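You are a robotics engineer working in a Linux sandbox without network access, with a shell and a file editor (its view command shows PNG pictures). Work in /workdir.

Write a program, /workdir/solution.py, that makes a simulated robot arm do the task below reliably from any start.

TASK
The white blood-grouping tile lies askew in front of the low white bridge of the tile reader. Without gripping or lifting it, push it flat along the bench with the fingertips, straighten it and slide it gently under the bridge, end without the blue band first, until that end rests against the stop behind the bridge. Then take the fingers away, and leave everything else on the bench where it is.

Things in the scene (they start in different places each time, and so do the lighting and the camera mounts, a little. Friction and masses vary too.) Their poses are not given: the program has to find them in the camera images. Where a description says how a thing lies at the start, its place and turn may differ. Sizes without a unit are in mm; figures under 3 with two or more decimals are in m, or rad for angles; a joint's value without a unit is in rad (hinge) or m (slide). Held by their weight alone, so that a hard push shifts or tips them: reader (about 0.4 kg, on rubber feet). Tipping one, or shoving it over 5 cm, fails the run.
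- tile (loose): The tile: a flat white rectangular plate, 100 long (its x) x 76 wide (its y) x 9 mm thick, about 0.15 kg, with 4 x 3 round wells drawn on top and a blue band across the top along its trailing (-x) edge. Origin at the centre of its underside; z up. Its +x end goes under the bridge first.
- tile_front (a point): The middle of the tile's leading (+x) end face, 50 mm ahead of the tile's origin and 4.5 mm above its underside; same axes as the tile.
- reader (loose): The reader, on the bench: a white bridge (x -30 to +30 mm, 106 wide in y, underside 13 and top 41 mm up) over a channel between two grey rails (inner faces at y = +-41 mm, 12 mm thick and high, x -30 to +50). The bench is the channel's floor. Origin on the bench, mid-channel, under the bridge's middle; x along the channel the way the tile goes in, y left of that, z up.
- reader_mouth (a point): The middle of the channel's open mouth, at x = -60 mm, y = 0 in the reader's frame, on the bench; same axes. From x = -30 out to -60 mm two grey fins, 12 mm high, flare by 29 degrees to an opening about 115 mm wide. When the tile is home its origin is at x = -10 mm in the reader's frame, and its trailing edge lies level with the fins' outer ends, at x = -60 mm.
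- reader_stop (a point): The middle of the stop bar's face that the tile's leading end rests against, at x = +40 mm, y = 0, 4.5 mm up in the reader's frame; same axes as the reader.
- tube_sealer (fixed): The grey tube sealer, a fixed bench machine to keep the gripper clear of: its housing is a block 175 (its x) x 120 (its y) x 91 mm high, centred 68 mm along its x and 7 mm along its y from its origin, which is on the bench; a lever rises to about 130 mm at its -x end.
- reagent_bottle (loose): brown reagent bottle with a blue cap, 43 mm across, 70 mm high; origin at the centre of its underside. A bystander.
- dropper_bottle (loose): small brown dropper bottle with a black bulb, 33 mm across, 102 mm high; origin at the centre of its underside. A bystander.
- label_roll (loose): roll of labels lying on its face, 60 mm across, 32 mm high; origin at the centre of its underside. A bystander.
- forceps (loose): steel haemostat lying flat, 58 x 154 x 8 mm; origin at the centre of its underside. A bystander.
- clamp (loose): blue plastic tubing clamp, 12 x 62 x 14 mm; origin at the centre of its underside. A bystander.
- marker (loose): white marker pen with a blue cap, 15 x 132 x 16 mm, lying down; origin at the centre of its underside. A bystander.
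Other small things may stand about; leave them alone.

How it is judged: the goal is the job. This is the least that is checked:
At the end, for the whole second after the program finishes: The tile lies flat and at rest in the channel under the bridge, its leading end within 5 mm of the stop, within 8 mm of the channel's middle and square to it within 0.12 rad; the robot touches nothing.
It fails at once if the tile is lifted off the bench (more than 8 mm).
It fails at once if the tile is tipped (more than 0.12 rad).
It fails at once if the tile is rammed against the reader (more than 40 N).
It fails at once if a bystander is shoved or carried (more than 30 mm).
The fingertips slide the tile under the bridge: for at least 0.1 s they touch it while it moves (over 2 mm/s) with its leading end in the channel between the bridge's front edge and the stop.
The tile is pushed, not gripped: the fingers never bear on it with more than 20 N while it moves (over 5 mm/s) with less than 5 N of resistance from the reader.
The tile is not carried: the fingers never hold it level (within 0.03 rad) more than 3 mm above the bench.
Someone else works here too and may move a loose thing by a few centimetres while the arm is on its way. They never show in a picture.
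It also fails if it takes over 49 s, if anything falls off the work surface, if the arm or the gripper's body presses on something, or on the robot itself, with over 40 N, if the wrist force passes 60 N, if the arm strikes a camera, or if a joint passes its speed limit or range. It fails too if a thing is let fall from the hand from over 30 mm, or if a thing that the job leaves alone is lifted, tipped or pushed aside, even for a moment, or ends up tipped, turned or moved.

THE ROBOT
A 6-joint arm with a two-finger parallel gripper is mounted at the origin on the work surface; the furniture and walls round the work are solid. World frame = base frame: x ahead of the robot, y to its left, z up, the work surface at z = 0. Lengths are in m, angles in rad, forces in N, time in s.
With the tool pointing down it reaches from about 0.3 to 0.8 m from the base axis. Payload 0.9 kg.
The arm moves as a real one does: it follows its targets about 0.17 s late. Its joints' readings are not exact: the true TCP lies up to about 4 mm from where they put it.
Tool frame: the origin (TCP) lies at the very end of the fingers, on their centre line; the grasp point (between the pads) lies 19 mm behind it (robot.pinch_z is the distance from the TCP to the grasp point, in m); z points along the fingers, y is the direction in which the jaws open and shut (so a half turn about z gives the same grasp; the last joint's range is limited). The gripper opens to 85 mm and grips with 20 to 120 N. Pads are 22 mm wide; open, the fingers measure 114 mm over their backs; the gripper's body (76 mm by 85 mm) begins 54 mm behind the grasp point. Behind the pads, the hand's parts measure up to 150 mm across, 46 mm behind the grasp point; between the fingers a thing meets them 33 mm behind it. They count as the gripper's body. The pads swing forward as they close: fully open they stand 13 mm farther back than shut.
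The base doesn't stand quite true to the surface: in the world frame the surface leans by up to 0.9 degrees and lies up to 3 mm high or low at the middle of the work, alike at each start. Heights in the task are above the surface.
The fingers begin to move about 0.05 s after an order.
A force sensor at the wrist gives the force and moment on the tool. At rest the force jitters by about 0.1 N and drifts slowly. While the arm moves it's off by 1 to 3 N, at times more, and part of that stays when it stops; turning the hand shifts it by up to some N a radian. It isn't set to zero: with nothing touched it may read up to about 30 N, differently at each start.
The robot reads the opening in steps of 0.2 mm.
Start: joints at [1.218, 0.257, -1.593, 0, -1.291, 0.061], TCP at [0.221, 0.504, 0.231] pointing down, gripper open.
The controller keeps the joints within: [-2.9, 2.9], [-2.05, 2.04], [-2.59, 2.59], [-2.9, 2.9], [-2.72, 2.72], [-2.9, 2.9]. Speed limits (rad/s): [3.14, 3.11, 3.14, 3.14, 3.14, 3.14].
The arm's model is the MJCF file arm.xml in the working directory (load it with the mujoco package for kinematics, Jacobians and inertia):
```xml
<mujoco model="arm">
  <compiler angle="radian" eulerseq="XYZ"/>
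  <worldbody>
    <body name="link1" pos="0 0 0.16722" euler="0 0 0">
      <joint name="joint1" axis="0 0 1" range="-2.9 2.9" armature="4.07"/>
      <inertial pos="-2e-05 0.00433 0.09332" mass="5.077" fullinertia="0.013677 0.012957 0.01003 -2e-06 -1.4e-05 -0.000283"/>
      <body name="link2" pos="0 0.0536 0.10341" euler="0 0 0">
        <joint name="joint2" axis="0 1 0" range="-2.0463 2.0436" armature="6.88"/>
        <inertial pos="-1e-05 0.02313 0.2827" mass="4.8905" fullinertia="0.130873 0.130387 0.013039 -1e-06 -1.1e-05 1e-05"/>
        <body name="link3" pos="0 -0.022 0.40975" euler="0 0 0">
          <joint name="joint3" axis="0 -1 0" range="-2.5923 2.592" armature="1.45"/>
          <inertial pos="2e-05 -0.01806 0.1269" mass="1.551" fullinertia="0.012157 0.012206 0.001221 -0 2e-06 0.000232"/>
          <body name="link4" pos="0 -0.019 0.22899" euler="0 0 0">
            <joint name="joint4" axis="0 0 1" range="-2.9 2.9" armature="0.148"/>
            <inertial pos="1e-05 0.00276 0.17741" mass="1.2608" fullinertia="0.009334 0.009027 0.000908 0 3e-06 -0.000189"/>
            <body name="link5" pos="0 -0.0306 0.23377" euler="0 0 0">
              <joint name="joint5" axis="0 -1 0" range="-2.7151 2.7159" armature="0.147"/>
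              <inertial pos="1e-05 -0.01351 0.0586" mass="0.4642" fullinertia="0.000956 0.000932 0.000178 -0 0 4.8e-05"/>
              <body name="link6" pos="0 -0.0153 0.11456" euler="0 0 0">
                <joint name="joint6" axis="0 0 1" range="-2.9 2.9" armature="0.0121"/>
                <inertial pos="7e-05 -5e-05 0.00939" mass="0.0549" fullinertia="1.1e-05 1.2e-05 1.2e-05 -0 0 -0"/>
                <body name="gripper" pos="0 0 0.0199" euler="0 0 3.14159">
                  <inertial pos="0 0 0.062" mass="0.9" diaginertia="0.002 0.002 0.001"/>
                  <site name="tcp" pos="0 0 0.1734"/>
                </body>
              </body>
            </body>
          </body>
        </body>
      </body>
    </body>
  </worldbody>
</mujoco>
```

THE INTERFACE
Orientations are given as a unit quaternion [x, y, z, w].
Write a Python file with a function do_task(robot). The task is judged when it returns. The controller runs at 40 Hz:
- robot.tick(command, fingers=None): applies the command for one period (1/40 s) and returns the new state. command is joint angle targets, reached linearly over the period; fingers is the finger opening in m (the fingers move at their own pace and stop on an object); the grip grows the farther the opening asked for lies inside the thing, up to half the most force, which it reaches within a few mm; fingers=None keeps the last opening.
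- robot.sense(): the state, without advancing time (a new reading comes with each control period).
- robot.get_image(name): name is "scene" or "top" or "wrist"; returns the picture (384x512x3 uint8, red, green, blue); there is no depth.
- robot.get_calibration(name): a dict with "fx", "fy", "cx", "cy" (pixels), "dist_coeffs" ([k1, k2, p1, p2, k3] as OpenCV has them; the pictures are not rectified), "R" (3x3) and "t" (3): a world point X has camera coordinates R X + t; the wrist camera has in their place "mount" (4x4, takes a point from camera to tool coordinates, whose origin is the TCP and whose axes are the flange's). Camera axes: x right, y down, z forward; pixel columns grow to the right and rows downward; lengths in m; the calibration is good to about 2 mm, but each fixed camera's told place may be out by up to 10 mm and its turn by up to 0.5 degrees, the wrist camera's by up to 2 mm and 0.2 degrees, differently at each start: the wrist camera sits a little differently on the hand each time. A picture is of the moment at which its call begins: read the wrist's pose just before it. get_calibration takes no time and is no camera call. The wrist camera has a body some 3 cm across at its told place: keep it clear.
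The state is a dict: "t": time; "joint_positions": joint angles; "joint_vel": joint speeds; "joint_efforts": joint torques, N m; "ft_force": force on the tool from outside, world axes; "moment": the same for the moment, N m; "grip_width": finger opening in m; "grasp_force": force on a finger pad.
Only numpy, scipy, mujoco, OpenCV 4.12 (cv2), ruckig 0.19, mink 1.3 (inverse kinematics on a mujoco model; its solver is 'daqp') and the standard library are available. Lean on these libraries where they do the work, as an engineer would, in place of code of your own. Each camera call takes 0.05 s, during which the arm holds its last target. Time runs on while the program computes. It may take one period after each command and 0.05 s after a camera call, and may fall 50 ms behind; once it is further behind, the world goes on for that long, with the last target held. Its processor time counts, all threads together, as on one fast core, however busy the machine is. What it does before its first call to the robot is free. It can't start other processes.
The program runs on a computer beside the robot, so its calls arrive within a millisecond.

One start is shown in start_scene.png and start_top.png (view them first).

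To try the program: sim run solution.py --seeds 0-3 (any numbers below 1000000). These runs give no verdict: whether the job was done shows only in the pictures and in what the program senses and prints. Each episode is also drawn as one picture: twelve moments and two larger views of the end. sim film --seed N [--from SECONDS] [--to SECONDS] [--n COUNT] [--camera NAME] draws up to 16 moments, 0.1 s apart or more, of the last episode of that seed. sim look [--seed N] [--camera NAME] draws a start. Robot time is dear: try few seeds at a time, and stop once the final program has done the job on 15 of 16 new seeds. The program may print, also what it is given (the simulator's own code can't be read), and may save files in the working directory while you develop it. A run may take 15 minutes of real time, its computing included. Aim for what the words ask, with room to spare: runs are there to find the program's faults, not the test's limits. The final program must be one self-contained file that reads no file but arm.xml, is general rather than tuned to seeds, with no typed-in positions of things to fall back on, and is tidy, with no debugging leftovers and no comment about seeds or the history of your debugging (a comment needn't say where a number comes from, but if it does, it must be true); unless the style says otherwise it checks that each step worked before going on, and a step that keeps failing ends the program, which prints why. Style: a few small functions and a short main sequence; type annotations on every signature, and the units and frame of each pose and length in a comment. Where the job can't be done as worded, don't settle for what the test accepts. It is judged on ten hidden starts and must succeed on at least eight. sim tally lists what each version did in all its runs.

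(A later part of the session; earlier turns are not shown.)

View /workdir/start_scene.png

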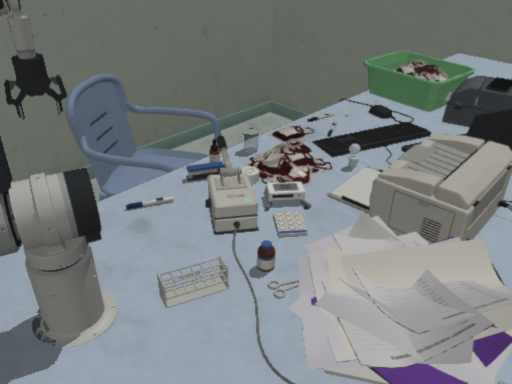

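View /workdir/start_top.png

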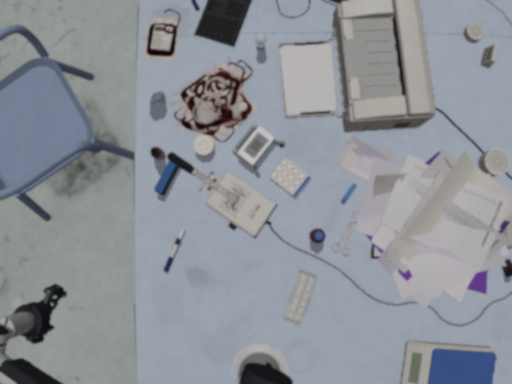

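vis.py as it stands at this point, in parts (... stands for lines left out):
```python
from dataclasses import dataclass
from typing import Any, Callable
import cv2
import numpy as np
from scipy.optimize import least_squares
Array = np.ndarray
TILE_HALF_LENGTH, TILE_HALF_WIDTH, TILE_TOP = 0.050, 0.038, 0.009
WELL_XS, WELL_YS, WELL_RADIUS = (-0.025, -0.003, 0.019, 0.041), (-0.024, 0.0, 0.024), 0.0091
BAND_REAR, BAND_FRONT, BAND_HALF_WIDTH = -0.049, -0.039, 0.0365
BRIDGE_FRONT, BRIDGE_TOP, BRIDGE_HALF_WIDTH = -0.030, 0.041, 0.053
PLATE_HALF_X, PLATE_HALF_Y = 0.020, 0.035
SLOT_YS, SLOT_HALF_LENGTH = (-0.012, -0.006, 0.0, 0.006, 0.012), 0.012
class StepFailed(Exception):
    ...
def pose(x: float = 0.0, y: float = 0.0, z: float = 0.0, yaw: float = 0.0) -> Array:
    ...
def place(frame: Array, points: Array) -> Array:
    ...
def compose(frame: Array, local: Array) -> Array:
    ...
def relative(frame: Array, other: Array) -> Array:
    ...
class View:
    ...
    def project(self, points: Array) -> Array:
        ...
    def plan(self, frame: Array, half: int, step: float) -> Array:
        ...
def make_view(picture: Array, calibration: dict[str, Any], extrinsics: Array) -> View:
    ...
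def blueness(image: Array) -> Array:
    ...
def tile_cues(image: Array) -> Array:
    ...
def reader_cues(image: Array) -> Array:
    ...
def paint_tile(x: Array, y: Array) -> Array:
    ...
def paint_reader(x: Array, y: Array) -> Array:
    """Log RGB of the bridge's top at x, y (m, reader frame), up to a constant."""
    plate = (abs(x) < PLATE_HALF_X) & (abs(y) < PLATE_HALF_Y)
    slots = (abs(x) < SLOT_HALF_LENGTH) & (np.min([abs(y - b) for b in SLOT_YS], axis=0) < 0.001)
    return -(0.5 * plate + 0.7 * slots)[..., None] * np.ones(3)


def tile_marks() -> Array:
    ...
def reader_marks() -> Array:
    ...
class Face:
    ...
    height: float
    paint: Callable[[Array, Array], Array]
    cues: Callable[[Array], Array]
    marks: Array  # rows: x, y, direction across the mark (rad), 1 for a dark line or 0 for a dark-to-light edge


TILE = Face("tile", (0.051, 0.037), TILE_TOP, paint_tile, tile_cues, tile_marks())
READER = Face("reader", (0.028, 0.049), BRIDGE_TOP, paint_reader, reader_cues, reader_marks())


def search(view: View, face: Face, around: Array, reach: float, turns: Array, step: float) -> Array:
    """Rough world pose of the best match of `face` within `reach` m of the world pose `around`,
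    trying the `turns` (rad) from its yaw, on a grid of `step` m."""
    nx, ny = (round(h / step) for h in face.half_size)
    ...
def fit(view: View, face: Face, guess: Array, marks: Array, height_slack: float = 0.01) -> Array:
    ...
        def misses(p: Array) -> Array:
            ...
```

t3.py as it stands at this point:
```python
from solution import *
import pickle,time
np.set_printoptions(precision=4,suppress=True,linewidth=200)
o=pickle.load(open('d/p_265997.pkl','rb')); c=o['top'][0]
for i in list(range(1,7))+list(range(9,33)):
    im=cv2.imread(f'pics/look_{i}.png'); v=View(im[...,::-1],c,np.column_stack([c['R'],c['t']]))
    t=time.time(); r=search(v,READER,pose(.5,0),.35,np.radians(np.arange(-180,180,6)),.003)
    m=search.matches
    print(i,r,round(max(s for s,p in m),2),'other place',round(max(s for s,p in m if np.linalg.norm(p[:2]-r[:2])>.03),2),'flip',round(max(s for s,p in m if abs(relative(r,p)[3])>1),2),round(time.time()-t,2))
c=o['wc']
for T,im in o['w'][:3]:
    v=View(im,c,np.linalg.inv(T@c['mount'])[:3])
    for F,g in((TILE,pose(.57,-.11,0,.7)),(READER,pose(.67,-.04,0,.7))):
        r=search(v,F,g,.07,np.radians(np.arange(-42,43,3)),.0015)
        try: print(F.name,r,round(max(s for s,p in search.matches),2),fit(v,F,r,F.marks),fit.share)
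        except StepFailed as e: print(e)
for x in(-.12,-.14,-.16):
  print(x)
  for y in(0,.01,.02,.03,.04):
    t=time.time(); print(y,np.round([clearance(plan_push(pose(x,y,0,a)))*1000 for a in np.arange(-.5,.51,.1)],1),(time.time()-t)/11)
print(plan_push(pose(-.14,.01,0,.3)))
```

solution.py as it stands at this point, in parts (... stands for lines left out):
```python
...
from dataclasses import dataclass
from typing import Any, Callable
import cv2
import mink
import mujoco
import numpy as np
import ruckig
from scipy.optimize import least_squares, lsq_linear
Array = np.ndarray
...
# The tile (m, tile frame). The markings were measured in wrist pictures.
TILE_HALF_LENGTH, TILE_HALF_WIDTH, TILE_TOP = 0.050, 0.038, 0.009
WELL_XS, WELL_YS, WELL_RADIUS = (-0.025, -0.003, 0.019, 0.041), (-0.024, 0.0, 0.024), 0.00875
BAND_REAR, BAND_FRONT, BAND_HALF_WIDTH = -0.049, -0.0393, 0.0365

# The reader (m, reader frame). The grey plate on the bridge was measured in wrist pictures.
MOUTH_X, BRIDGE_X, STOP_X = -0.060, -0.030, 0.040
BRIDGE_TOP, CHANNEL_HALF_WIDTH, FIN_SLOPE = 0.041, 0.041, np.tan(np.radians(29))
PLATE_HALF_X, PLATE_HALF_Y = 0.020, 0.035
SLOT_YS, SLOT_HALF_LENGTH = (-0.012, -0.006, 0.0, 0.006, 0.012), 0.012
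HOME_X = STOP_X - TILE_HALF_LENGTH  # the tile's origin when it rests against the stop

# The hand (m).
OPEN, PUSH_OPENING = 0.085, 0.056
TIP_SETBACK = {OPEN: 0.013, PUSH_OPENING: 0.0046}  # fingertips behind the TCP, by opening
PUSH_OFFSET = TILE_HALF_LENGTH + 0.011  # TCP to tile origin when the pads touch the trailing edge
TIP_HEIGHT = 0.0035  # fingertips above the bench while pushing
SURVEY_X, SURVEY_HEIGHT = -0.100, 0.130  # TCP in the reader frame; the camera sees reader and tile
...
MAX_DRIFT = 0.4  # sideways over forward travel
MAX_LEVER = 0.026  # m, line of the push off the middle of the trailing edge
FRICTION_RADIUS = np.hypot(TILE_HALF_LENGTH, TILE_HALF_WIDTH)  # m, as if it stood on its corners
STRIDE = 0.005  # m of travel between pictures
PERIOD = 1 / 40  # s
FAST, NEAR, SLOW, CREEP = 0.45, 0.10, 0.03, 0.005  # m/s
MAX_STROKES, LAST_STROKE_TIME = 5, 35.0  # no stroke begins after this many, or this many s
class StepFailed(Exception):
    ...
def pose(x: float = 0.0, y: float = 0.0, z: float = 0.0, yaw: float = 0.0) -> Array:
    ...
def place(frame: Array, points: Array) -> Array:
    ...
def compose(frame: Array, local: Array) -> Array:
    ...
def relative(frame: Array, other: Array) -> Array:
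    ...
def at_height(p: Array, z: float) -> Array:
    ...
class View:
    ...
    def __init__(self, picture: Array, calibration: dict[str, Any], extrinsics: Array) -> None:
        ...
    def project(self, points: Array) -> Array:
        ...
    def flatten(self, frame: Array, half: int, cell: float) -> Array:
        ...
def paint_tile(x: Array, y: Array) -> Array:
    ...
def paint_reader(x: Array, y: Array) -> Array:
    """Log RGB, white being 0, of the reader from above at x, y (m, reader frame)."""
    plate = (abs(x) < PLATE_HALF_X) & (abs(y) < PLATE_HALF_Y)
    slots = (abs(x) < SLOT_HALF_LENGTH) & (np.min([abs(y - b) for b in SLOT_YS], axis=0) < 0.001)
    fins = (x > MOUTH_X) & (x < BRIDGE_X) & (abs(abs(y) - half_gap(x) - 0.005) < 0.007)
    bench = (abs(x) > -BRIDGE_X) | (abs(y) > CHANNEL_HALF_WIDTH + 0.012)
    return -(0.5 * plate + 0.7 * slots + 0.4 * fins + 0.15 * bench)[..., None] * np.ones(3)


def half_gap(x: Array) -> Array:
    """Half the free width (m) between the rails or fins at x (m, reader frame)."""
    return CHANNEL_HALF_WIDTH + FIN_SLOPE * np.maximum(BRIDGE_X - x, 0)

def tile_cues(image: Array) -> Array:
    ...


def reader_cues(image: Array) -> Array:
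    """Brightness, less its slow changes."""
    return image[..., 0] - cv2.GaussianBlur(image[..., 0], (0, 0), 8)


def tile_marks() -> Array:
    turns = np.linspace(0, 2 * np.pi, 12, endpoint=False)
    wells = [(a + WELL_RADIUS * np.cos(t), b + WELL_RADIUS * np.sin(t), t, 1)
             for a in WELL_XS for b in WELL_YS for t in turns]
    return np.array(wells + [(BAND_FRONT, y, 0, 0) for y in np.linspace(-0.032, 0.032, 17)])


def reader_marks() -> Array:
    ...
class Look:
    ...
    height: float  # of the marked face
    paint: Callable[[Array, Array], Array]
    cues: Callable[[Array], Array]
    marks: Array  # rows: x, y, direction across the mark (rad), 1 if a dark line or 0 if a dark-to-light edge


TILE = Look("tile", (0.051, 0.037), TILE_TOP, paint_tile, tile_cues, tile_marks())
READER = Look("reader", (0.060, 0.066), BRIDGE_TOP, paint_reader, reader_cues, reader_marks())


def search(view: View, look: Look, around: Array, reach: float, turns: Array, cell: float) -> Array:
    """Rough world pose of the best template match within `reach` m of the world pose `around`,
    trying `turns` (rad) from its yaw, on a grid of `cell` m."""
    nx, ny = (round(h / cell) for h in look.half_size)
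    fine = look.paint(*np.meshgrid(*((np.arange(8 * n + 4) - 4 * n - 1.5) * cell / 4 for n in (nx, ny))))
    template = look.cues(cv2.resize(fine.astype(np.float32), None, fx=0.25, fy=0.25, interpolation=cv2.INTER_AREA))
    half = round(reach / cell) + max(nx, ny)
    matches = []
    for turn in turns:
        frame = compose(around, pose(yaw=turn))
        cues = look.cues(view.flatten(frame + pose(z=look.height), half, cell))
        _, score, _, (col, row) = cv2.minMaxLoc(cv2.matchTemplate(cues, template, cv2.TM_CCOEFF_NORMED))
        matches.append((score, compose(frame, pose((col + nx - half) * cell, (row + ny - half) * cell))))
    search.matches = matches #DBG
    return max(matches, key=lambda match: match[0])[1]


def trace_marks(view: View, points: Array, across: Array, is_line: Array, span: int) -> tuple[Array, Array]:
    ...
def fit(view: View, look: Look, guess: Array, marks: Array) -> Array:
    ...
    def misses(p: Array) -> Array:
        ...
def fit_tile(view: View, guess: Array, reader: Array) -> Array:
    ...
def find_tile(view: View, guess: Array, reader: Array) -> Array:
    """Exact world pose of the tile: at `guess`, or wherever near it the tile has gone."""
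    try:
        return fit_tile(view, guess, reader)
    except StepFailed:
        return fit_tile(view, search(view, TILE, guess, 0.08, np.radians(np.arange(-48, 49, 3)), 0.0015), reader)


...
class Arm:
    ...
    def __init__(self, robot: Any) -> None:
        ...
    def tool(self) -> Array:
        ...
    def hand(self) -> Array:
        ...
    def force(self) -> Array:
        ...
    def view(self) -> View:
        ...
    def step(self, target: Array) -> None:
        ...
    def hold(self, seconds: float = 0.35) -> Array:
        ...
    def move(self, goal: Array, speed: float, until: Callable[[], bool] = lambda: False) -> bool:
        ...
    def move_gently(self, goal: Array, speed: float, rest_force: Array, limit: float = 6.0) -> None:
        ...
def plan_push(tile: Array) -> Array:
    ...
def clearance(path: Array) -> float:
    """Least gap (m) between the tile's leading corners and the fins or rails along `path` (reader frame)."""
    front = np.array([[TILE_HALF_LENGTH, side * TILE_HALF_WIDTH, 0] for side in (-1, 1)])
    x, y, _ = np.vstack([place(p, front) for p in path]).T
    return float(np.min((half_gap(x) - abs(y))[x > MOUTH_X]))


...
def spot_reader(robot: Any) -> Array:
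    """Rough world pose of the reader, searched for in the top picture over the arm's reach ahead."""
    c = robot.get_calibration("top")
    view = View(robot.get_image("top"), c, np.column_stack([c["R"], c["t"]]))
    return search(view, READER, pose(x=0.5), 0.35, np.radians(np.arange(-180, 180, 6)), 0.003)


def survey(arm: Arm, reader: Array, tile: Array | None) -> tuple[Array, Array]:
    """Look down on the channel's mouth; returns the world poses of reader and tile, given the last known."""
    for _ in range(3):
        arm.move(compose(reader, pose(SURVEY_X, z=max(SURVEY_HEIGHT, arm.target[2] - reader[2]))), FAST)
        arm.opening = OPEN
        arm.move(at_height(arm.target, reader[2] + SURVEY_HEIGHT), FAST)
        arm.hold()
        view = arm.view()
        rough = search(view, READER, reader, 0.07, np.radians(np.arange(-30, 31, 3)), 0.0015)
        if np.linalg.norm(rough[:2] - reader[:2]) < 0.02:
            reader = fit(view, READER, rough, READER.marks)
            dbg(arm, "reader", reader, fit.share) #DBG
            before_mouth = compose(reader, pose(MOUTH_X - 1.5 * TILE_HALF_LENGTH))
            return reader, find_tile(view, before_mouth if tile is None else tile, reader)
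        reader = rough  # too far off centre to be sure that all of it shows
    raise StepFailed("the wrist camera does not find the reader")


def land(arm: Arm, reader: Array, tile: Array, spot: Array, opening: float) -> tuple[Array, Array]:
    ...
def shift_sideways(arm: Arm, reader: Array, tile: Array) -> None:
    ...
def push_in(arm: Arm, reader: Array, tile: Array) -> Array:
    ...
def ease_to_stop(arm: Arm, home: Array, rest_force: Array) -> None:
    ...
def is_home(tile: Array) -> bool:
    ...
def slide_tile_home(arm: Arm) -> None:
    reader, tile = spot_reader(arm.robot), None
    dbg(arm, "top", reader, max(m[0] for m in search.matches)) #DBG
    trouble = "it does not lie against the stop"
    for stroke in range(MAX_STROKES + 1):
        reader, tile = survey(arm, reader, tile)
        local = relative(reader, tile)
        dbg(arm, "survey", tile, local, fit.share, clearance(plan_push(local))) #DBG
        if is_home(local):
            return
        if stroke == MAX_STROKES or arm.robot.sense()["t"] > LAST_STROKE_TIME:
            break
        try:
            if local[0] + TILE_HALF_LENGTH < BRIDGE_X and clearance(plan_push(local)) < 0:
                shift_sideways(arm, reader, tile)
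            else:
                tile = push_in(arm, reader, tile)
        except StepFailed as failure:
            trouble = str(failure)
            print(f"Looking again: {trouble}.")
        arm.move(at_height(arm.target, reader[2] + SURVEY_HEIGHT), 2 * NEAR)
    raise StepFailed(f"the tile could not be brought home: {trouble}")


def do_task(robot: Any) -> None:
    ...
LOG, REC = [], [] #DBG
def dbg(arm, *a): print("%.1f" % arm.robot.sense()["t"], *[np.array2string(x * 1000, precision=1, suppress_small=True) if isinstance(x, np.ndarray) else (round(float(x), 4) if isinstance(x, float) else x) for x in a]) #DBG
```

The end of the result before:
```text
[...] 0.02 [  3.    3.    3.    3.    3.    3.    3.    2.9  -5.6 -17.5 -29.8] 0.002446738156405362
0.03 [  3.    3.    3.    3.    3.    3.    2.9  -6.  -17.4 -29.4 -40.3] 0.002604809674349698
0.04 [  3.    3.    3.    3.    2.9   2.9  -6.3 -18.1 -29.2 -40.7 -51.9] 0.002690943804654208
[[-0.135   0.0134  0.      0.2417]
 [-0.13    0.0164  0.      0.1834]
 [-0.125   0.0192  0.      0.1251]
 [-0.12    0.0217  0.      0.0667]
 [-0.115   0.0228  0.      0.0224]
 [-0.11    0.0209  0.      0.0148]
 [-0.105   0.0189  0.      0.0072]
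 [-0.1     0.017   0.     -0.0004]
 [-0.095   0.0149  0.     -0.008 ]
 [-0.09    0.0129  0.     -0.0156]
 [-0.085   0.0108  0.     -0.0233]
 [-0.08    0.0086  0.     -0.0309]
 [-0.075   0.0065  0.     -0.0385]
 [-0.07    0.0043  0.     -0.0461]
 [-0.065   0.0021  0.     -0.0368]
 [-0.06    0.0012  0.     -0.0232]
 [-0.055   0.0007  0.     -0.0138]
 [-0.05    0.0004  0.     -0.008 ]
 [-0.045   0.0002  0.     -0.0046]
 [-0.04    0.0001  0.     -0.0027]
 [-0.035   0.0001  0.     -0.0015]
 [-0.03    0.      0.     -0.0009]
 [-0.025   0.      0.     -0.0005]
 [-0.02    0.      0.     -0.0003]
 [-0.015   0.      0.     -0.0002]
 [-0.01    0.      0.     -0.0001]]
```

```bash
cd /workdir; python - <<'E'
s=open('solution.py').read()
def rep(a,b):
    global s
    assert s.count(a)==1,a
    s=s.replace(a,b)
rep('''    fins = (x > MOUTH_X) & (x < BRIDGE_X) & (abs(abs(y) - half_gap(x) - 0.005) < 0.007)
    bench = (abs(x) > -BRIDGE_X) | (abs(y) > CHANNEL_HALF_WIDTH + 0.012)
    return -(0.5 * plate + 0.7 * slots + 0.4 * fins + 0.15 * bench)[..., None] * np.ones(3)


def half_gap(x: Array) -> Array:
    """Half the free width (m) between the rails or fins at x (m, reader frame)."""
    return CHANNEL_HALF_WIDTH + FIN_SLOPE * np.maximum(BRIDGE_X - x, 0)
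''','''    return -(0.5 * plate + 0.7 * slots)[..., None] * np.ones(3)
''')
rep('''    return float(np.min((half_gap(x) - abs(y))[x > MOUTH_X]))''','''    gaps = CHANNEL_HALF_WIDTH + FIN_SLOPE * np.maximum(BRIDGE_X - x, 0) - abs(y)
    return float(gaps[x > MOUTH_X].min())''')
rep('(0.060, 0.066)','(0.028, 0.049)')
rep('''    """Brightness, less its slow changes."""
    return image[..., 0] - cv2.GaussianBlur(image[..., 0], (0, 0), 8)''','''    """Brightness, and colour (of which the bridge has none), as two channels."""
    return cv2.GaussianBlur(np.dstack([image[..., 0], 2 * (image[..., 2] - image[..., 0])]), (0, 0), 0.7)''')
rep('''def search(view: View, look: Look, around: Array, reach: float, turns: Array, cell: float) -> Array:
    """Rough world pose of the best template match within `reach` m of the world pose `around`,
    trying `turns` (rad) from its yaw, on a grid of `cell` m."""''','''def search(view: View, look: Look, around: Array, reach: float, turns: Array, cell: float) -> list[Array]:
    """Rough world poses, best first, that match the template within `reach` m of the world pose
    `around`: one for each of the `turns` (rad) from its yaw, on a grid of `cell` m."""''')
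rep('''    return max(matches, key=lambda match: match[0])[1]''','''    return [found for _, found in sorted(matches, key=lambda match: -match[0])]''')
rep("3)), 0.0015), reader)","3)), 0.0015)[0], reader)")
rep("3)), 0.0015)\n","3)), 0.0015)[0]\n")
rep('''    return search(view, READER, pose(x=0.5), 0.35, np.radians(np.arange(-180, 180, 6)), 0.003)''','''    for reader in search(view, READER, pose(x=0.5), 0.35, np.radians(np.arange(-180, 180, 6)), 0.003)[:20]:
        # The bridge looks the same from behind; its front is the side with the tile's blue band.
        ground = view.flatten(compose(reader, pose(MOUTH_X - 2.5 * TILE_HALF_LENGTH, z=TILE_TOP)), 20, 0.003)
        blue = ground[..., 2] - ground[..., 0]
        if np.percentile(blue, 99) - np.median(blue) > 0.15:
            return reader
    raise StepFailed("the top camera shows no reader with a tile in front of it")''')
rep("clearance(plan_push(local)) < 0:","clearance(plan_push(local)) < 0.001:")
open('solution.py','w').write(s)
t=open('t3.py').read().split('for x in(-.12')[0].replace('.003)\n','.003)[0]\n').replace('.0015)','.0015)[0]')
t=t.replace("round(time.time()-t,2))","[round(float(np.percentile(b,99)-np.median(b)),2) for b in [(lambda g:g[...,2]-g[...,0])(v.flatten(compose(r,pose(s*.185,z=.009)),20,.003)) for s in (-1,1)]])")
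open('t3.py','w').write(t)
E
python t3.py
```

```text
1 [ 0.6733 -0.0854  0.      0.6283] 0.93 other place 0.87 flip 0.93 [0.42, 0.22]
2 [ 0.6871 -0.0433  0.      0.8378] 0.94 other place 0.86 flip 0.94 [0.42, 0.13]
3 [ 0.6933 -0.0399  0.      0.733 ] 0.88 other place 0.87 flip 0.88 [0.32, 0.22]
4 [ 0.6677 -0.0428  0.     -2.4086] 0.88 other place 0.87 flip 0.88 [0.08, 0.31]
5 [ 0.6641 -0.0298  0.     -2.4086] 0.92 other place 0.86 flip 0.92 [0.14, 0.53]
6 [ 0.6759 -0.0475  0.     -2.4086] 0.89 other place 0.85 flip 0.89 [0.17, 0.49]
9 [ 0.5326  0.0653  0.     -2.1991] 0.86 other place 0.85 flip 0.86 [0.62, 0.03]
10 [ 0.6748 -0.0283  0.     -2.4086] 0.94 other place 0.86 flip 0.94 [0.12, 0.5]
11 [ 0.6494 -0.0538  0.      0.8378] 0.88 other place 0.87 flip 0.88 [0.47, 0.17]
12 [0.5255 0.0442 0.     1.0472] 0.85 other place 0.84 flip 0.85 [0.01, 0.72]
13 [ 0.7212 -0.035   0.      0.733 ] 0.91 other place 0.87 flip 0.91 [0.32, 0.22]
14 [ 0.6118 -0.1079  0.     -2.5133] 0.9 other place 0.87 flip 0.9 [0.04, 0.53]
15 [ 0.6564 -0.057   0.     -2.5133] 0.9 other place 0.87 flip 0.9 [0.23, 0.39]
16 [ 0.7279 -0.0289  0.      0.733 ] 0.91 other place 0.87 flip 0.91 [0.32, 0.09]
17 [ 0.6779 -0.031   0.      0.8378] 0.91 other place 0.87 flip 0.91 [0.36, 0.09]
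18 [ 0.6804 -0.0135  0.     -2.5133] 0.92 other place 0.87 flip 0.92 [0.07, 0.38]
19 [ 0.6668 -0.0597  0.     -2.4086] 0.91 other place 0.86 flip 0.91 [0.1, 0.54]
20 [ 0.6652 -0.0721  0.      0.8378] 0.94 other place 0.87 flip 0.94 [0.37, 0.21]
21 [ 0.6617 -0.1168  0.     -2.4086] 0.91 other place 0.87 flip 0.91 [0.19, 0.45]
22 [ 0.6396 -0.0543  0.      0.6283] 0.9 other place 0.87 flip 0.9 [0.41, 0.22]
23 [ 0.6421 -0.0457  0.     -2.4086] 0.92 other place 0.87 flip 0.92 [0.23, 0.28]
24 [ 0.676  -0.0279  0.     -2.5133] 0.92 other place 0.88 flip 0.92 [0.19, 0.32]
25 [ 0.6476 -0.1006  0.      0.8378] 0.91 other place 0.85 flip 0.91 [0.5, 0.17]
26 [ 0.6802 -0.0285  0.      0.6283] 0.87 other place 0.82 flip 0.87 [0.41, 0.24]
27 [ 0.5311  0.0479  0.     -2.0944] 0.85 other place 0.82 flip 0.85 [0.76, 0.63]
28 [0.3225 0.1841 0.     2.7227] 0.87 other place 0.86 flip 0.87 [0.11, 0.0]
29 [ 0.68   -0.0519  0.     -2.4086] 0.91 other place 0.86 flip 0.91 [0.22, 0.31]
30 [ 0.6568 -0.0486  0.     -2.4086] 0.89 other place 0.87 flip 0.89 [0.22, 0.41]
31 [0.7029 0.0065 0.     0.6283] 0.86 other place 0.85 flip 0.86 [0.39, 0.16]
32 [ 0.6392 -0.0604  0.      0.733 ] 0.93 other place 0.87 flip 0.93 [0.41, 0.13]
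tile [ 0.5744 -0.1246  0.      0.4906] 0.9 [ 0.5743 -0.1249  0.0043  0.5086] 0.968944099378882
the reader is not where it was expected (74% of its markings fit)
tile [ 0.5744 -0.1246  0.      0.4906] 0.94 [ 0.5746 -0.1245  0.0033  0.5097] 0.9875776397515528
the reader is not where it was expected (26% of its markings fit)
tile [ 0.5744 -0.1246  0.      0.4906] 0.89 [ 0.5752 -0.1246  0.0031  0.5092] 0.9006211180124224
reader [ 0.674  -0.0308  0.      0.7   ] 0.94 [ 0.6735 -0.0308  0.0023  0.7115] 1.0
```

```bash
cd /workdir; cat > t4.py <<'E'
import solution as S
from solution import *
import pickle
o=pickle.load(open('d/p_265997.pkl','rb')); c=o['top'][0]
ids=list(range(1,7))+list(range(9,33))
V=[View(cv2.imread(f'pics/look_{i}.png')[...,::-1],c,np.column_stack([c['R'],c['t']])) for i in ids]
GT=[search(v,READER,pose(.67,-.05,0,.73),.075,np.radians(np.arange(-12,13,3)),.003)[0] for v in V]
G=lambda a,s:cv2.GaussianBlur(a,(0,0),s)
def run(name,size,paint,cues):
    L=Look('r',size,.041,paint,cues,None); out=[]
    for v,g in zip(V,GT):
        search(v,L,pose(.5,0),.35,np.radians(np.arange(-180,180,6)),.003); m=search.matches
        near=lambda p:np.linalg.norm(p[:2]-g[:2])<.02
        t=max([s for s,p in m if near(p) and abs(relative(g,p)[3])<.3],default=0)
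        out.append((t,t-max([s for s,p in m if not near(p)],default=0),t-max([s for s,p in m if near(p) and abs(relative(g,p)[3])>1],default=0)))
    out=np.array(out); print(name,'min',out.min(0).round(2),'med',np.median(out,0).round(2),flush=True)
def P(fin,bench,outline):
    def paint(x,y):
        hg=.041+FIN_SLOPE*np.maximum(-.03-x,0)
        fins=(x>-.06)&(x<-.03)&(abs(abs(y)-hg-.005)<.007)
        d=np.maximum(abs(x)-.03,abs(y)-.053)
        back=(x>.03)&(x<.05)&(abs(y)<.053)
        return paint_reader(x,y)-(fin*(fins|back)+bench*(d>0)+outline*((d>0)&(d<.004)))[...,None]
    return paint
import sys
cfg=[(s1,s2,size,p) for s1,s2 in((.8,1.6),(1,3)) for size,p in(((.033,.057),(0,.15,.2)),((.063,.069),(.4,.1,.1)))]
s1,s2,size,p=cfg[int(sys.argv[1])]
run((s1,s2,size,p),size,P(*p),lambda im:G(im[...,0],s1)-G(im[...,0],s2))
run((s1,s2,size,p,'tanh'),size,P(*p),lambda im:np.tanh((G(im[...,0],s1)-G(im[...,0],s2))/.03))
E
for i in 0 1 2 3; do python t4.py $i & done; wait
```

```text
(0.8, 1.6, (0.033, 0.057), (0, 0.15, 0.2)) min [ 0.69  0.2  -0.  ] med [0.76 0.26 0.  ]
(1, 3, (0.033, 0.057), (0, 0.15, 0.2)) min [ 0.65  0.13 -0.  ] med [0.81 0.26 0.  ]
(0.8, 1.6, (0.063, 0.069), (0.4, 0.1, 0.1)) min [ 0.37 -0.03 -0.04] med [0.54 0.11 0.06]
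(1, 3, (0.063, 0.069), (0.4, 0.1, 0.1)) min [ 0.41 -0.1  -0.03] med [0.65 0.14 0.16]
(0.8, 1.6, (0.033, 0.057), (0, 0.15, 0.2), 'tanh') min [ 0.73  0.16 -0.  ] med [ 0.77  0.25 -0.  ]
(1, 3, (0.033, 0.057), (0, 0.15, 0.2), 'tanh') min [ 0.68  0.13 -0.  ] med [0.8  0.25 0.  ]
(0.8, 1.6, (0.063, 0.069), (0.4, 0.1, 0.1), 'tanh') min [ 0.45  0.05 -0.05] med [0.59 0.19 0.11]
(1, 3, (0.063, 0.069), (0.4, 0.1, 0.1), 'tanh') min [ 0.5   0.02 -0.01] med [0.65 0.14 0.17]
```

```bash
cd /workdir; cat > ed.py <<'E'
s=open('solution.py').read()
def rep(a,b):
    global s
    assert s.count(a)==1,(s.count(a),a)
    s=s.replace(a,b)
def between(a,b,new):
    global s
    i=s.index(a); j=s.index(b,i); s=s[:i]+new+s[j:]
def save(): open('solution.py','w').write(s)
E
python - <<'E'
from ed import *
rep('''    return -(0.5 * plate + 0.7 * slots)[..., None] * np.ones(3)''','''    outside = np.maximum(abs(x) + BRIDGE_X, abs(y) - BRIDGE_HALF_WIDTH)
    shade = 0.5 * plate + 0.7 * slots + 0.15 * (outside > 0) + 0.2 * (abs(outside - 0.002) < 0.002)
    return -shade[..., None] * np.ones(3)''')
rep("BRIDGE_TOP, CHANNEL_HALF_WIDTH, FIN_SLOPE = 0.041, 0.041,","BRIDGE_TOP, BRIDGE_HALF_WIDTH = 0.041, 0.053\nCHANNEL_HALF_WIDTH, FIN_SLOPE = 0.041,")
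rep('(0.028, 0.049)','(0.033, 0.057)')
between('    """Brightness, and colour','\n\ndef tile_marks','''    """Fine detail of the brightness."""
    return cv2.GaussianBlur(image[..., 0], (0, 0), 0.8) - cv2.GaussianBlur(image[..., 0], (0, 0), 1.6)
''')
rep('''-> list[Array]:
    """Rough world poses, best first, that match the template within `reach` m of the world pose
    `around`: one for each of the `turns` (rad) from its yaw, on a grid of `cell` m."""''','''-> Array:
    """Rough world pose of the best template match within `reach` m of the world pose `around`,
    trying `turns` (rad) from its yaw, on a grid of `cell` m."""''')
rep('''    return [found for _, found in sorted(matches, key=lambda match: -match[0])]''','''    return max(matches, key=lambda match: match[0])[1]''')
rep("0.0015)[0], reader)","0.0015), reader)")
rep("0.0015)[0]\n","0.0015)\n")
between("    for reader in search(view","\n\ndef survey",'''    reader = search(view, READER, pose(x=0.5), 0.35, np.radians(np.arange(-90, 90, 5)), 0.003)

    def blue_before(facing: Array) -> float:
        ground = view.flatten(compose(facing, pose(MOUTH_X - 2.5 * TILE_HALF_LENGTH, z=TILE_TOP)), 20, 0.003)
        return float(np.percentile(ground[..., 2] - ground[..., 0], 99.5))

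    spot_reader.b = [round(blue_before(reader + pose(yaw=a)), 2) for a in (0, np.pi)] #DBG
    # The bridge looks the same from behind; its front is the side with the tile's blue band.
    return max(reader, reader + pose(yaw=np.pi), key=blue_before)
''')
save()
E
cat > t3.py <<'E'
from solution import *
import pickle,time
np.set_printoptions(precision=3,suppress=True,linewidth=200)
o=pickle.load(open('d/p_265997.pkl','rb')); c=o['top'][0]
class R:
    def get_calibration(s,n): return c
    def get_image(s,n): return im[...,::-1]
for i in list(range(1,7))+list(range(9,33)):
    im=cv2.imread(f'pics/look_{i}.png'); r=spot_reader(R()); print(i,r,round(max(s for s,p in search.matches),2),spot_reader.b)
E
python t3.py; sim run solution.py --seeds 0
```

```text
1 [ 0.673 -0.084  0.     0.611] 0.83 [0.56, 0.12]
2 [ 0.687 -0.043  0.     0.873] 0.8 [0.52, 0.05]
3 [ 0.69  -0.04   0.     0.698] 0.8 [0.46, 0.1]
4 [ 0.665 -0.042  0.     0.785] 0.82 [0.46, 0.01]
5 [ 0.666 -0.029  0.     0.698] 0.81 [0.6, 0.04]
6 [ 0.677 -0.047  0.     0.698] 0.69 [0.57, 0.06]
9 [ 0.682 -0.059  0.     0.698] 0.79 [0.46, 0.05]
10 [ 0.674 -0.03   0.     0.698] 0.79 [0.62, 0.03]
11 [ 0.647 -0.053  0.     0.873] 0.69 [0.55, 0.06]
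12 [ 0.699 -0.059  0.     0.785] 0.74 [0.53, 0.02]
13 [ 0.721 -0.034  0.     0.698] 0.79 [0.44, 0.11]
14 [ 0.612 -0.108  0.     0.611] 0.77 [0.67, 0.12]
15 [ 0.656 -0.056  0.     0.611] 0.73 [0.53, 0.12]
16 [ 0.732 -0.029  0.     0.698] 0.8 [0.46, 0.06]
17 [ 0.679 -0.029  0.     0.873] 0.78 [0.47, -0.05]
18 [ 0.68  -0.014  0.     0.698] 0.78 [0.41, -0.03]
19 [ 0.667 -0.059  0.     0.698] 0.76 [0.63, 0.03]
20 [ 0.664 -0.071  0.     0.873] 0.83 [0.45, 0.07]
21 [ 0.664 -0.117  0.     0.698] 0.8 [0.57, 0.11]
22 [ 0.641 -0.055  0.     0.611] 0.72 [0.55, 0.12]
23 [ 0.642 -0.045  0.     0.785] 0.78 [0.42, 0.12]
24 [ 0.678 -0.029  0.     0.611] 0.77 [0.48, 0.13]
25 [ 0.648 -0.098  0.     0.785] 0.74 [0.57, 0.06]
26 [ 0.68  -0.028  0.     0.611] 0.79 [0.53, 0.09]
27 [ 0.678 -0.034  0.     0.785] 0.74 [0.52, -0.02]
28 [ 0.67  -0.034  0.     0.698] 0.81 [0.48, -0.01]
29 [ 0.681 -0.052  0.     0.698] 0.8 [0.47, 0.14]
30 [ 0.658 -0.048  0.     0.698] 0.76 [0.56, 0.11]
31 [0.703 0.006 0.    0.698] 0.76 [0.54, 0.0]
32 [ 0.64  -0.059  0.     0.698] 0.78 [0.59, 0.03]
seed 0: ran (21.09 s, 0.29 s of it while the program computed)
  peaks (forces smoothed over 0.04 s; joint_speed as a share of its limit): {'wrist_N': 6.76, 'joint_speed': 0.37}
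  printed:
    0.1 top [678.  -58.2   0.  698.1] 0.7975
    3.5 reader [670.8 -59.9   3.  688.9] 1.0
    3.6 survey [ 560.  -133.2    5.7  826.9] [-132.1   13.8    2.7  137.9] 0.9193 0.0029
    5.8 land [ 559.5 -132.9    4.8  829.4] 1.0
    6.9 land [ 559.7 -132.8    4.4  829.2] 1.0
    9.4 touch [-0.2 -0.1 -0.7 -0.4] -0.0009
    10.8 push [-131.4   14.2    1.4  132.3] [60.7 -0.1  1.3  5.7] 0.9627 [-1474.7    98.2  -162.8]
    11.0 push [-126.5   15.3    1.4   83.1] [60.6 -0.7  1.8  0.6] 0.9689 [-477.3 -283.3 -452.6]
    11.2 push [-122.3   17.     1.4   49. ] [60.6 -0.7  1.9  1. ] 0.9876 [ -645.3   155.4 -1042.3]
    11.4 push [-117.6   16.7    1.4   32.2] [60.6 -0.1  0.8  1.9] 1.0 [-460.3   69.2 -422.3]
    11.6 push [-112.    14.4    1.5   22.7] [60.6  0.3  1.   1.8] 0.9938 [-452.5  299.8  244.6]
    11.8 push [-107.2   13.     1.5   15.1] [60.6  0.5  1.8  1.9] 0.9814 [-564.4 -124.7 -160.3]
    12.0 push [-102.2   11.2    1.6    7.1] [60.6  0.6  2.   1.5] 0.9814 [-373.5 -145.2 -214.6]
    12.2 push [-97.2   9.2   1.7  -1.2] [60.6  0.6  2.1  0.9] 0.9876 [-553.1 -148.8 -415.5]
    12.4 push [-92.3   7.2   1.7  -8.9] [60.6  0.7  2.2  0.7] 0.9876 [-687.   457.9 -258.1]
    12.6 push [-87.2   5.2   1.7 -16.8] [60.6  0.7  2.1  0.4] 0.9379 [-184.5  265.5 -249.5]
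    12.8 push [-82.3   3.2   1.7 -23.4] [60.6  0.7  2.1 -0.3] 0.9868 [-122.5  215.9 -345.8]
    13.0 push [-77.3   1.7   1.7 -22.5] [60.6  0.7  2.2 -0.2] 0.9653 [-711.1 -557.2 -141.5]
    13.2 push [-72.3   0.8   1.9 -17. ] [60.6  0.7  2.3  0. ] 0.9778 [-350.1 -116.1   35.1]
    13.4 push [-67.3   0.4   1.8 -10.5] [60.6  0.7  2.2 -0.1] 0.976 [-644.  -230.3  -49.8]
    13.6 push [-62.2   0.3   1.8  -6. ] [60.6  0.7  2.2 -1. ] 0.9828 [-560.4 -245.6 -299.1]
    13.8 push [-57.3   0.2   1.8  -3.6] [60.5  0.7  2.2 -0.6] 0.9727 [-838.  -346.7   41.7]
    14.0 push [-52.3   0.1   1.8  -2.7] [60.5  0.7  2.2 -1. ] 0.9519 [-788.2  344.3  480.9]
    14.2 push [-47.3   0.1   1.7  -1.9] [60.5  0.7  2.1 -1. ] 0.9348 [-658.4 -157.3  -17. ]
    14.4 push [-42.4   0.1   1.7  -1.6] [60.5  0.7  2.1 -1. ] 0.9438 [-709.3 -342.   -62.9]
    17.5 stop True [ 1.4 -0.  -0.   0.1] [ 2. -0.  0.  0.]
    19.7 reader [670.8 -59.9   3.4 695.6] 1.0
    19.7 survey [663.3 -66.    5.4 687.4] [-9.6  0.1  2.  -8.1] 1.0 0.0029
    The tile rests against the stop.
    0.0158
seed 0 drawn, picture: /workdir/pics/film_4_0.png
1 run
```

View /workdir/pics/film_4_0.png

```bash
cd /workdir; cat > pl.py <<'E'
import pickle,numpy as np,sys,cv2
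np.set_printoptions(precision=2,suppress=True,linewidth=200)
L,R,c=pickle.load(open(f'd/r_{sys.argv[1]}.pkl','rb')); L=np.array(L)
for a,b in zip(sys.argv[2::2],sys.argv[3::2]):
  m=L[(L[:,0]>float(a))&(L[:,0]<float(b))]; cs,sn=np.cos(m[0,4]),np.sin(m[0,4]); Rm=np.array([[cs,sn,0],[-sn,cs,0],[0,0,1]])
  for r in m[::2]: print(f'{r[0]:.2f}',Rm@(r[1:4]-m[0,1:4])*1000,Rm@(r[5:8]-m[0,1:4])*1000,Rm@(r[9:]-m[0,9:]))
  print()
ims=[R[i][2] for i in np.unique(np.r_[0,1,2,np.linspace(3,len(R)-2,5).astype(int),len(R)-1])]; ims+=[ims[0]*0]*9
cv2.imwrite('m.png',np.vstack([np.hstack(ims[i:i+3]) for i in(0,3,6)])[...,::-1])
E
python pl.py 0.0158 8 10 15.8 18.2
```

View /workdir/m.png

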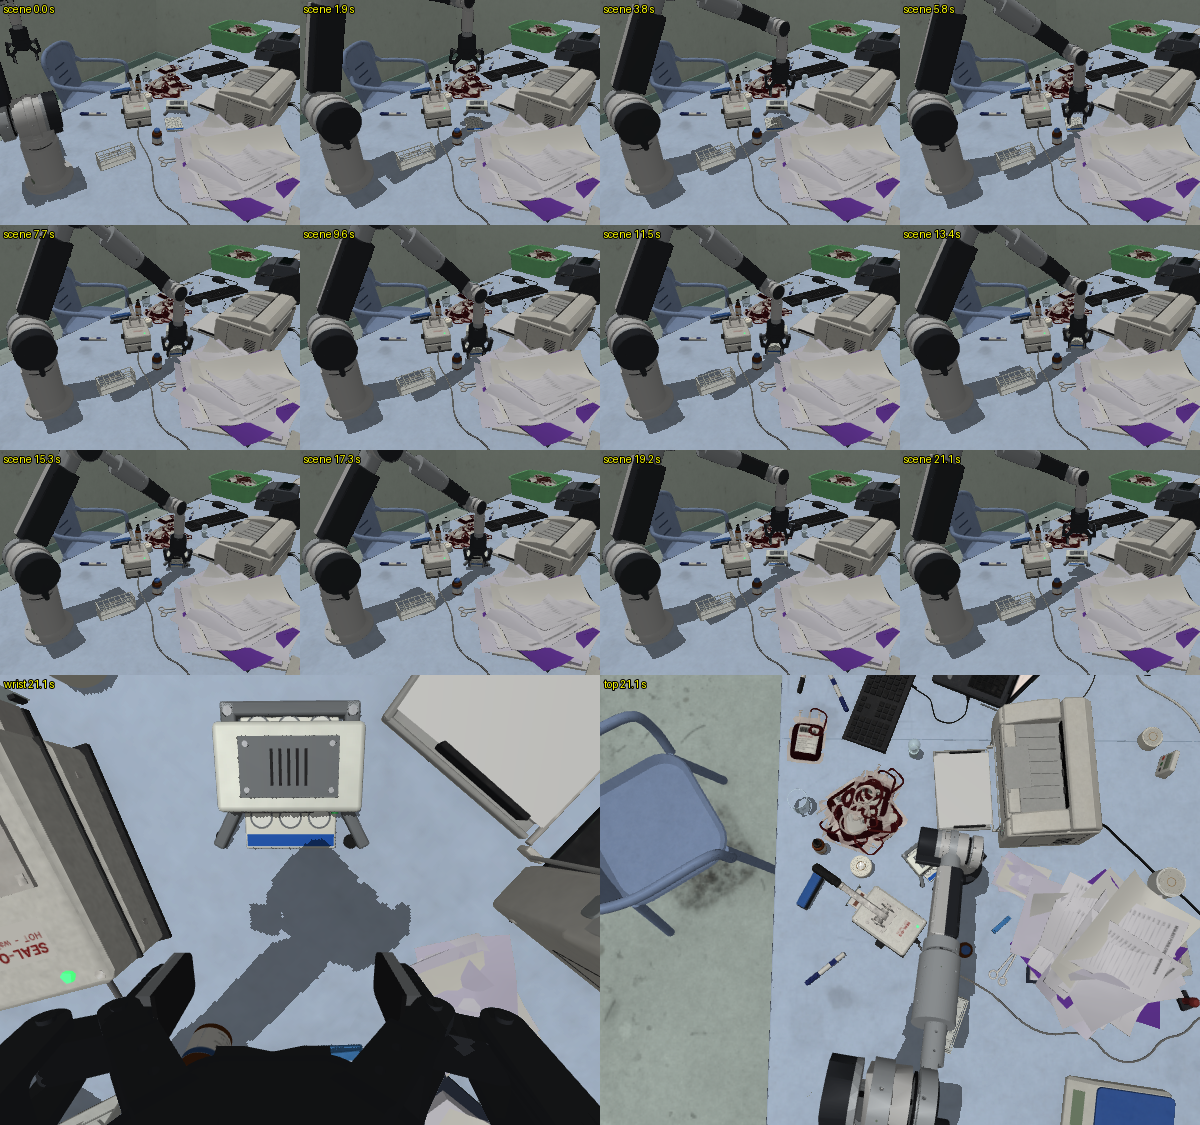

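```text
8.02 [0. 0. 0.] [-0.22 -0.09  0.17] [0. 0. 0.]
8.07 [0. 0. 0.] [-0.14 -0.15  0.19] [ 0.1   0.1  -0.04]
8.12 [ 0.    0.   -0.02] [-0.19 -0.14  0.16] [ 0.12  0.12 -0.03]
8.17 [ 0.    0.   -0.23] [-0.2  -0.18  0.14] [ 0.09  0.1  -0.04]
8.22 [ 0.    0.   -0.48] [-0.15 -0.19  0.13] [0.05 0.11 0.03]
8.27 [ 0.    0.   -0.73] [-0.19 -0.18 -0.02] [ 0.12  0.14 -0.  ]
8.32 [ 0.    0.   -0.98] [-0.18 -0.18 -0.16] [0.05 0.13 0.11]
8.37 [ 0.    0.   -1.23] [-0.13 -0.2  -0.36] [-0.19 -0.03 -0.  ]
8.42 [ 0.    0.   -1.48] [-0.16 -0.25 -0.58] [-0.1   0.17  0.14]
8.47 [ 0.    0.   -1.73] [-0.17 -0.22 -0.84] [-0.11  0.01  0.23]
8.52 [ 0.    0.   -1.98] [-0.19 -0.1  -1.18] [-0.05  0.22  0.  ]
8.57 [ 0.    0.   -2.23] [-0.26  0.01 -1.49] [ 0.05  0.09 -0.07]
8.62 [ 0.    0.   -2.48] [-0.27  0.01 -1.77] [-0.31 -0.04 -0.08]
8.67 [ 0.    0.   -2.73] [-0.27 -0.03 -1.96] [-0.26  0.07 -0.13]
8.72 [ 0.    0.   -2.98] [-0.24 -0.07 -2.18] [-0.13  0.05  0.12]
8.77 [ 0.    0.   -3.23] [-0.25 -0.06 -2.44] [ 0.03 -0.   -0.12]
8.82 [ 0.    0.   -3.48] [-0.23 -0.07 -2.66] [-0.07  0.29 -0.25]
8.87 [ 0.    0.   -3.73] [-0.22 -0.05 -2.96] [-0.1   0.24 -0.13]
8.92 [ 0.    0.   -3.98] [-0.23 -0.08 -3.17] [-0.16  0.21  0.04]
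8.97 [ 0.    0.   -4.23] [-0.22 -0.1  -3.41] [-0.39  0.14  0.17]
9.02 [ 0.    0.   -4.48] [-0.2  -0.05 -3.67] [-0.29  0.18  0.11]
9.07 [ 0.    0.   -4.73] [-0.21 -0.06 -3.94] [-0.53  0.15 -0.05]
9.12 [ 0.    0.   -4.98] [-0.2  -0.07 -4.15] [-0.53  0.13 -0.04]
9.17 [ 0.    0.   -5.23] [-0.2  -0.09 -4.41] [-0.32  0.14 -0.03]
9.22 [ 0.    0.   -5.48] [-0.21 -0.08 -4.67] [-0.53  0.09  0.03]
9.27 [ 0.    0.   -5.73] [-0.19 -0.08 -4.91] [-0.23  0.08  0.2 ]
9.32 [ 0.    0.   -5.98] [-0.24 -0.09 -5.16] [-0.3   0.16  0.08]
9.37 [ 0.    0.   -6.23] [-0.22 -0.1  -5.38] [-0.11  0.03  0.04]
9.42 [ 0.    0.   -6.48] [-0.2  -0.09 -5.67] [-0.32  0.27  0.86]
9.47 [ 0.    0.   -6.59] [-0.19 -0.12 -5.71] [-0.83  1.09  6.14]
9.52 [ 0.    0.   -6.18] [-0.19 -0.12 -5.76] [-1.2   1.73  6.42]
9.57 [ 0.    0.   -4.97] [-0.18 -0.15 -5.72] [-1.12  1.74  6.55]
9.62 [ 0.   0.  -3.5] [-0.21 -0.14 -5.75] [-1.16  1.73  6.48]
9.67 [ 0.    0.   -2.47] [-0.17 -0.1  -5.75] [-1.29  1.81  6.44]
9.72 [ 0.    0.   -2.23] [-0.21 -0.14 -5.73] [-1.18  1.75  6.49]
9.77 [ 0.    0.   -2.23] [-0.24 -0.12 -5.77] [-1.05  1.6   6.48]
9.82 [ 0.    0.   -2.23] [-0.22 -0.14 -5.71] [-0.3   0.36  5.76]
9.87 [ 0.    0.   -2.23] [-0.25 -0.08 -5.72] [-0.02 -0.24  5.41]
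9.92 [ 0.    0.   -2.23] [-0.23 -0.07 -5.72] [ 0.25 -0.6   5.41]
9.97 [ 0.    0.   -2.23] [-0.23 -0.06 -5.7 ] [ 0.23 -0.8   4.23]

15.82 [0. 0. 0.] [-0.44  0.03 -0.01] [0. 0. 0.]
15.87 [ 0.16 -0.    0.  ] [-0.35  0.   -0.02] [ 0.1   0.15 -0.01]
15.92 [ 0.32 -0.    0.  ] [-0.21  0.   -0.02] [ 0.07  0.09 -0.13]
15.97 [ 0.49 -0.    0.  ] [-0.05 -0.   -0.01] [ 0.22  0.16 -0.06]
16.02 [ 0.65 -0.    0.  ] [ 0.11 -0.02 -0.  ] [0.08 0.18 0.02]
16.07 [0.81 0.   0.  ] [ 0.28 -0.   -0.01] [ 0.16 -0.02 -0.03]
16.12 [ 0.97 -0.    0.  ] [ 0.44  0.   -0.03] [0.2  0.15 0.04]
16.17 [ 1.13 -0.    0.  ] [ 0.57 -0.02  0.  ] [0.12 0.13 0.02]
16.22 [1.3 0.  0. ] [ 0.78 -0.   -0.01] [0.12 0.15 0.1 ]
16.27 [ 1.46 -0.    0.  ] [ 0.93  0.04 -0.03] [0.04 0.02 0.18]
16.32 [ 1.62 -0.    0.  ] [ 1.09 -0.02 -0.01] [0.11 0.38 0.17]
16.37 [1.78 0.   0.  ] [ 1.21 -0.05  0.  ] [-0.1   0.16  0.22]
16.42 [ 1.94 -0.    0.  ] [ 1.39 -0.06  0.03] [-0.12  0.12  0.15]
16.47 [2.11 0.   0.  ] [ 1.54 -0.04 -0.  ] [0.01 0.24 0.14]
16.52 [2.27 0.   0.  ] [ 1.68 -0.07  0.01] [0.21 0.29 0.21]
16.57 [ 2.43 -0.    0.  ] [ 1.85 -0.03 -0.02] [0.34 0.2  0.11]
16.62 [2.59 0.   0.  ] [ 2.04 -0.02 -0.02] [0.17 0.14 0.1 ]
16.67 [2.75 0.   0.  ] [ 2.18 -0.06  0.01] [0.25 0.28 0.1 ]
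16.72 [ 2.91 -0.    0.  ] [ 2.32 -0.05  0.02] [0.29 0.45 0.07]
16.77 [3.08 0.   0.  ] [ 2.49 -0.07  0.03] [ 0.09  0.27 -0.04]
16.82 [ 3.24 -0.    0.  ] [ 2.67 -0.07  0.04] [ 0.31  0.19 -0.09]
16.87 [3.4 0.  0. ] [ 2.81 -0.05 -0.02] [0.3  0.15 0.02]
16.92 [3.56 0.   0.  ] [ 3.01 -0.03  0.03] [0.23 0.05 0.05]
16.97 [ 3.72 -0.    0.  ] [ 3.15 -0.07  0.02] [ 0.01 -0.   -0.06]
17.02 [3.89 0.   0.  ] [ 3.32 -0.1   0.05] [0.2  0.   0.12]
17.07 [4.05 0.   0.  ] [ 3.45 -0.06 -0.  ] [ 0.14 -0.07  0.15]
17.12 [ 4.21 -0.    0.  ] [ 3.64 -0.09  0.04] [0.28 0.06 0.37]
17.17 [4.37 0.   0.  ] [ 3.8  -0.07  0.03] [0.16 0.06 0.3 ]
17.22 [4.53 0.   0.  ] [ 3.98 -0.03  0.01] [0.2  0.05 0.16]
17.27 [4.7 0.  0. ] [ 4.12 -0.06  0.02] [0.15 0.03 0.13]
17.32 [4.86 0.   0.  ] [ 4.27 -0.05  0.01] [ 0.13 -0.03  0.17]
17.37 [5.02 0.   0.  ] [ 4.43 -0.08  0.02] [ 0.07 -0.04  0.13]
17.42 [5.18 0.   0.  ] [ 4.62 -0.05  0.01] [-0.02 -0.08 -0.05]
17.47 [5.34 0.   0.  ] [ 4.79 -0.07  0.04] [-0.1  -0.27  0.17]
17.52 [5.49 0.   0.  ] [ 4.92 -0.07  0.04] [-1.04 -0.52  0.23]
17.57 [ 5.48 -0.    0.  ] [ 4.89 -0.04 -0.01] [-1.62 -0.56  0.4 ]
17.62 [ 4.95 -0.    0.  ] [ 4.91 -0.06  0.01] [-1.96 -0.53  0.79]
17.67 [ 3.47 -0.02  0.  ] [ 4.95 -0.05  0.02] [-2.15 -0.49  1.06]
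17.72 [ 1.84 -0.03  0.  ] [ 4.9  -0.04 -0.02] [-2.03 -0.23  0.92]
17.77 [ 0.99 -0.04  0.  ] [ 4.9  -0.02 -0.02] [-2.16 -0.42  0.98]
17.82 [ 0.9  -0.04  0.  ] [ 4.93 -0.02  0.01] [-1.07 -1.25  1.37]
17.87 [ 0.9  -0.04  0.13] [ 4.39  0.48 -0.49] [ 0.36 -0.15  0.31]
17.92 [ 0.9  -0.04  1.  ] [ 3.76  1.09 -1.23] [0.95 0.18 0.07]
17.97 [ 0.9  -0.04  3.38] [ 3.01  1.47 -1.59] [0.69 0.1  0.27]
18.02 [ 0.9  -0.04  7.88] [ 2.48  1.41 -1.12] [ 0.46  0.24 -0.09]
18.07 [ 0.9  -0.04 14.6 ] [2.45 0.8  0.46] [0.99 0.46 0.03]
18.12 [ 0.9  -0.04 23.15] [2.22 0.37 3.46] [ 1.07 -0.1  -0.41]
18.17 [ 0.9  -0.04 32.79] [1.36 0.77 7.86] [ 0.62 -0.1  -0.83]
```

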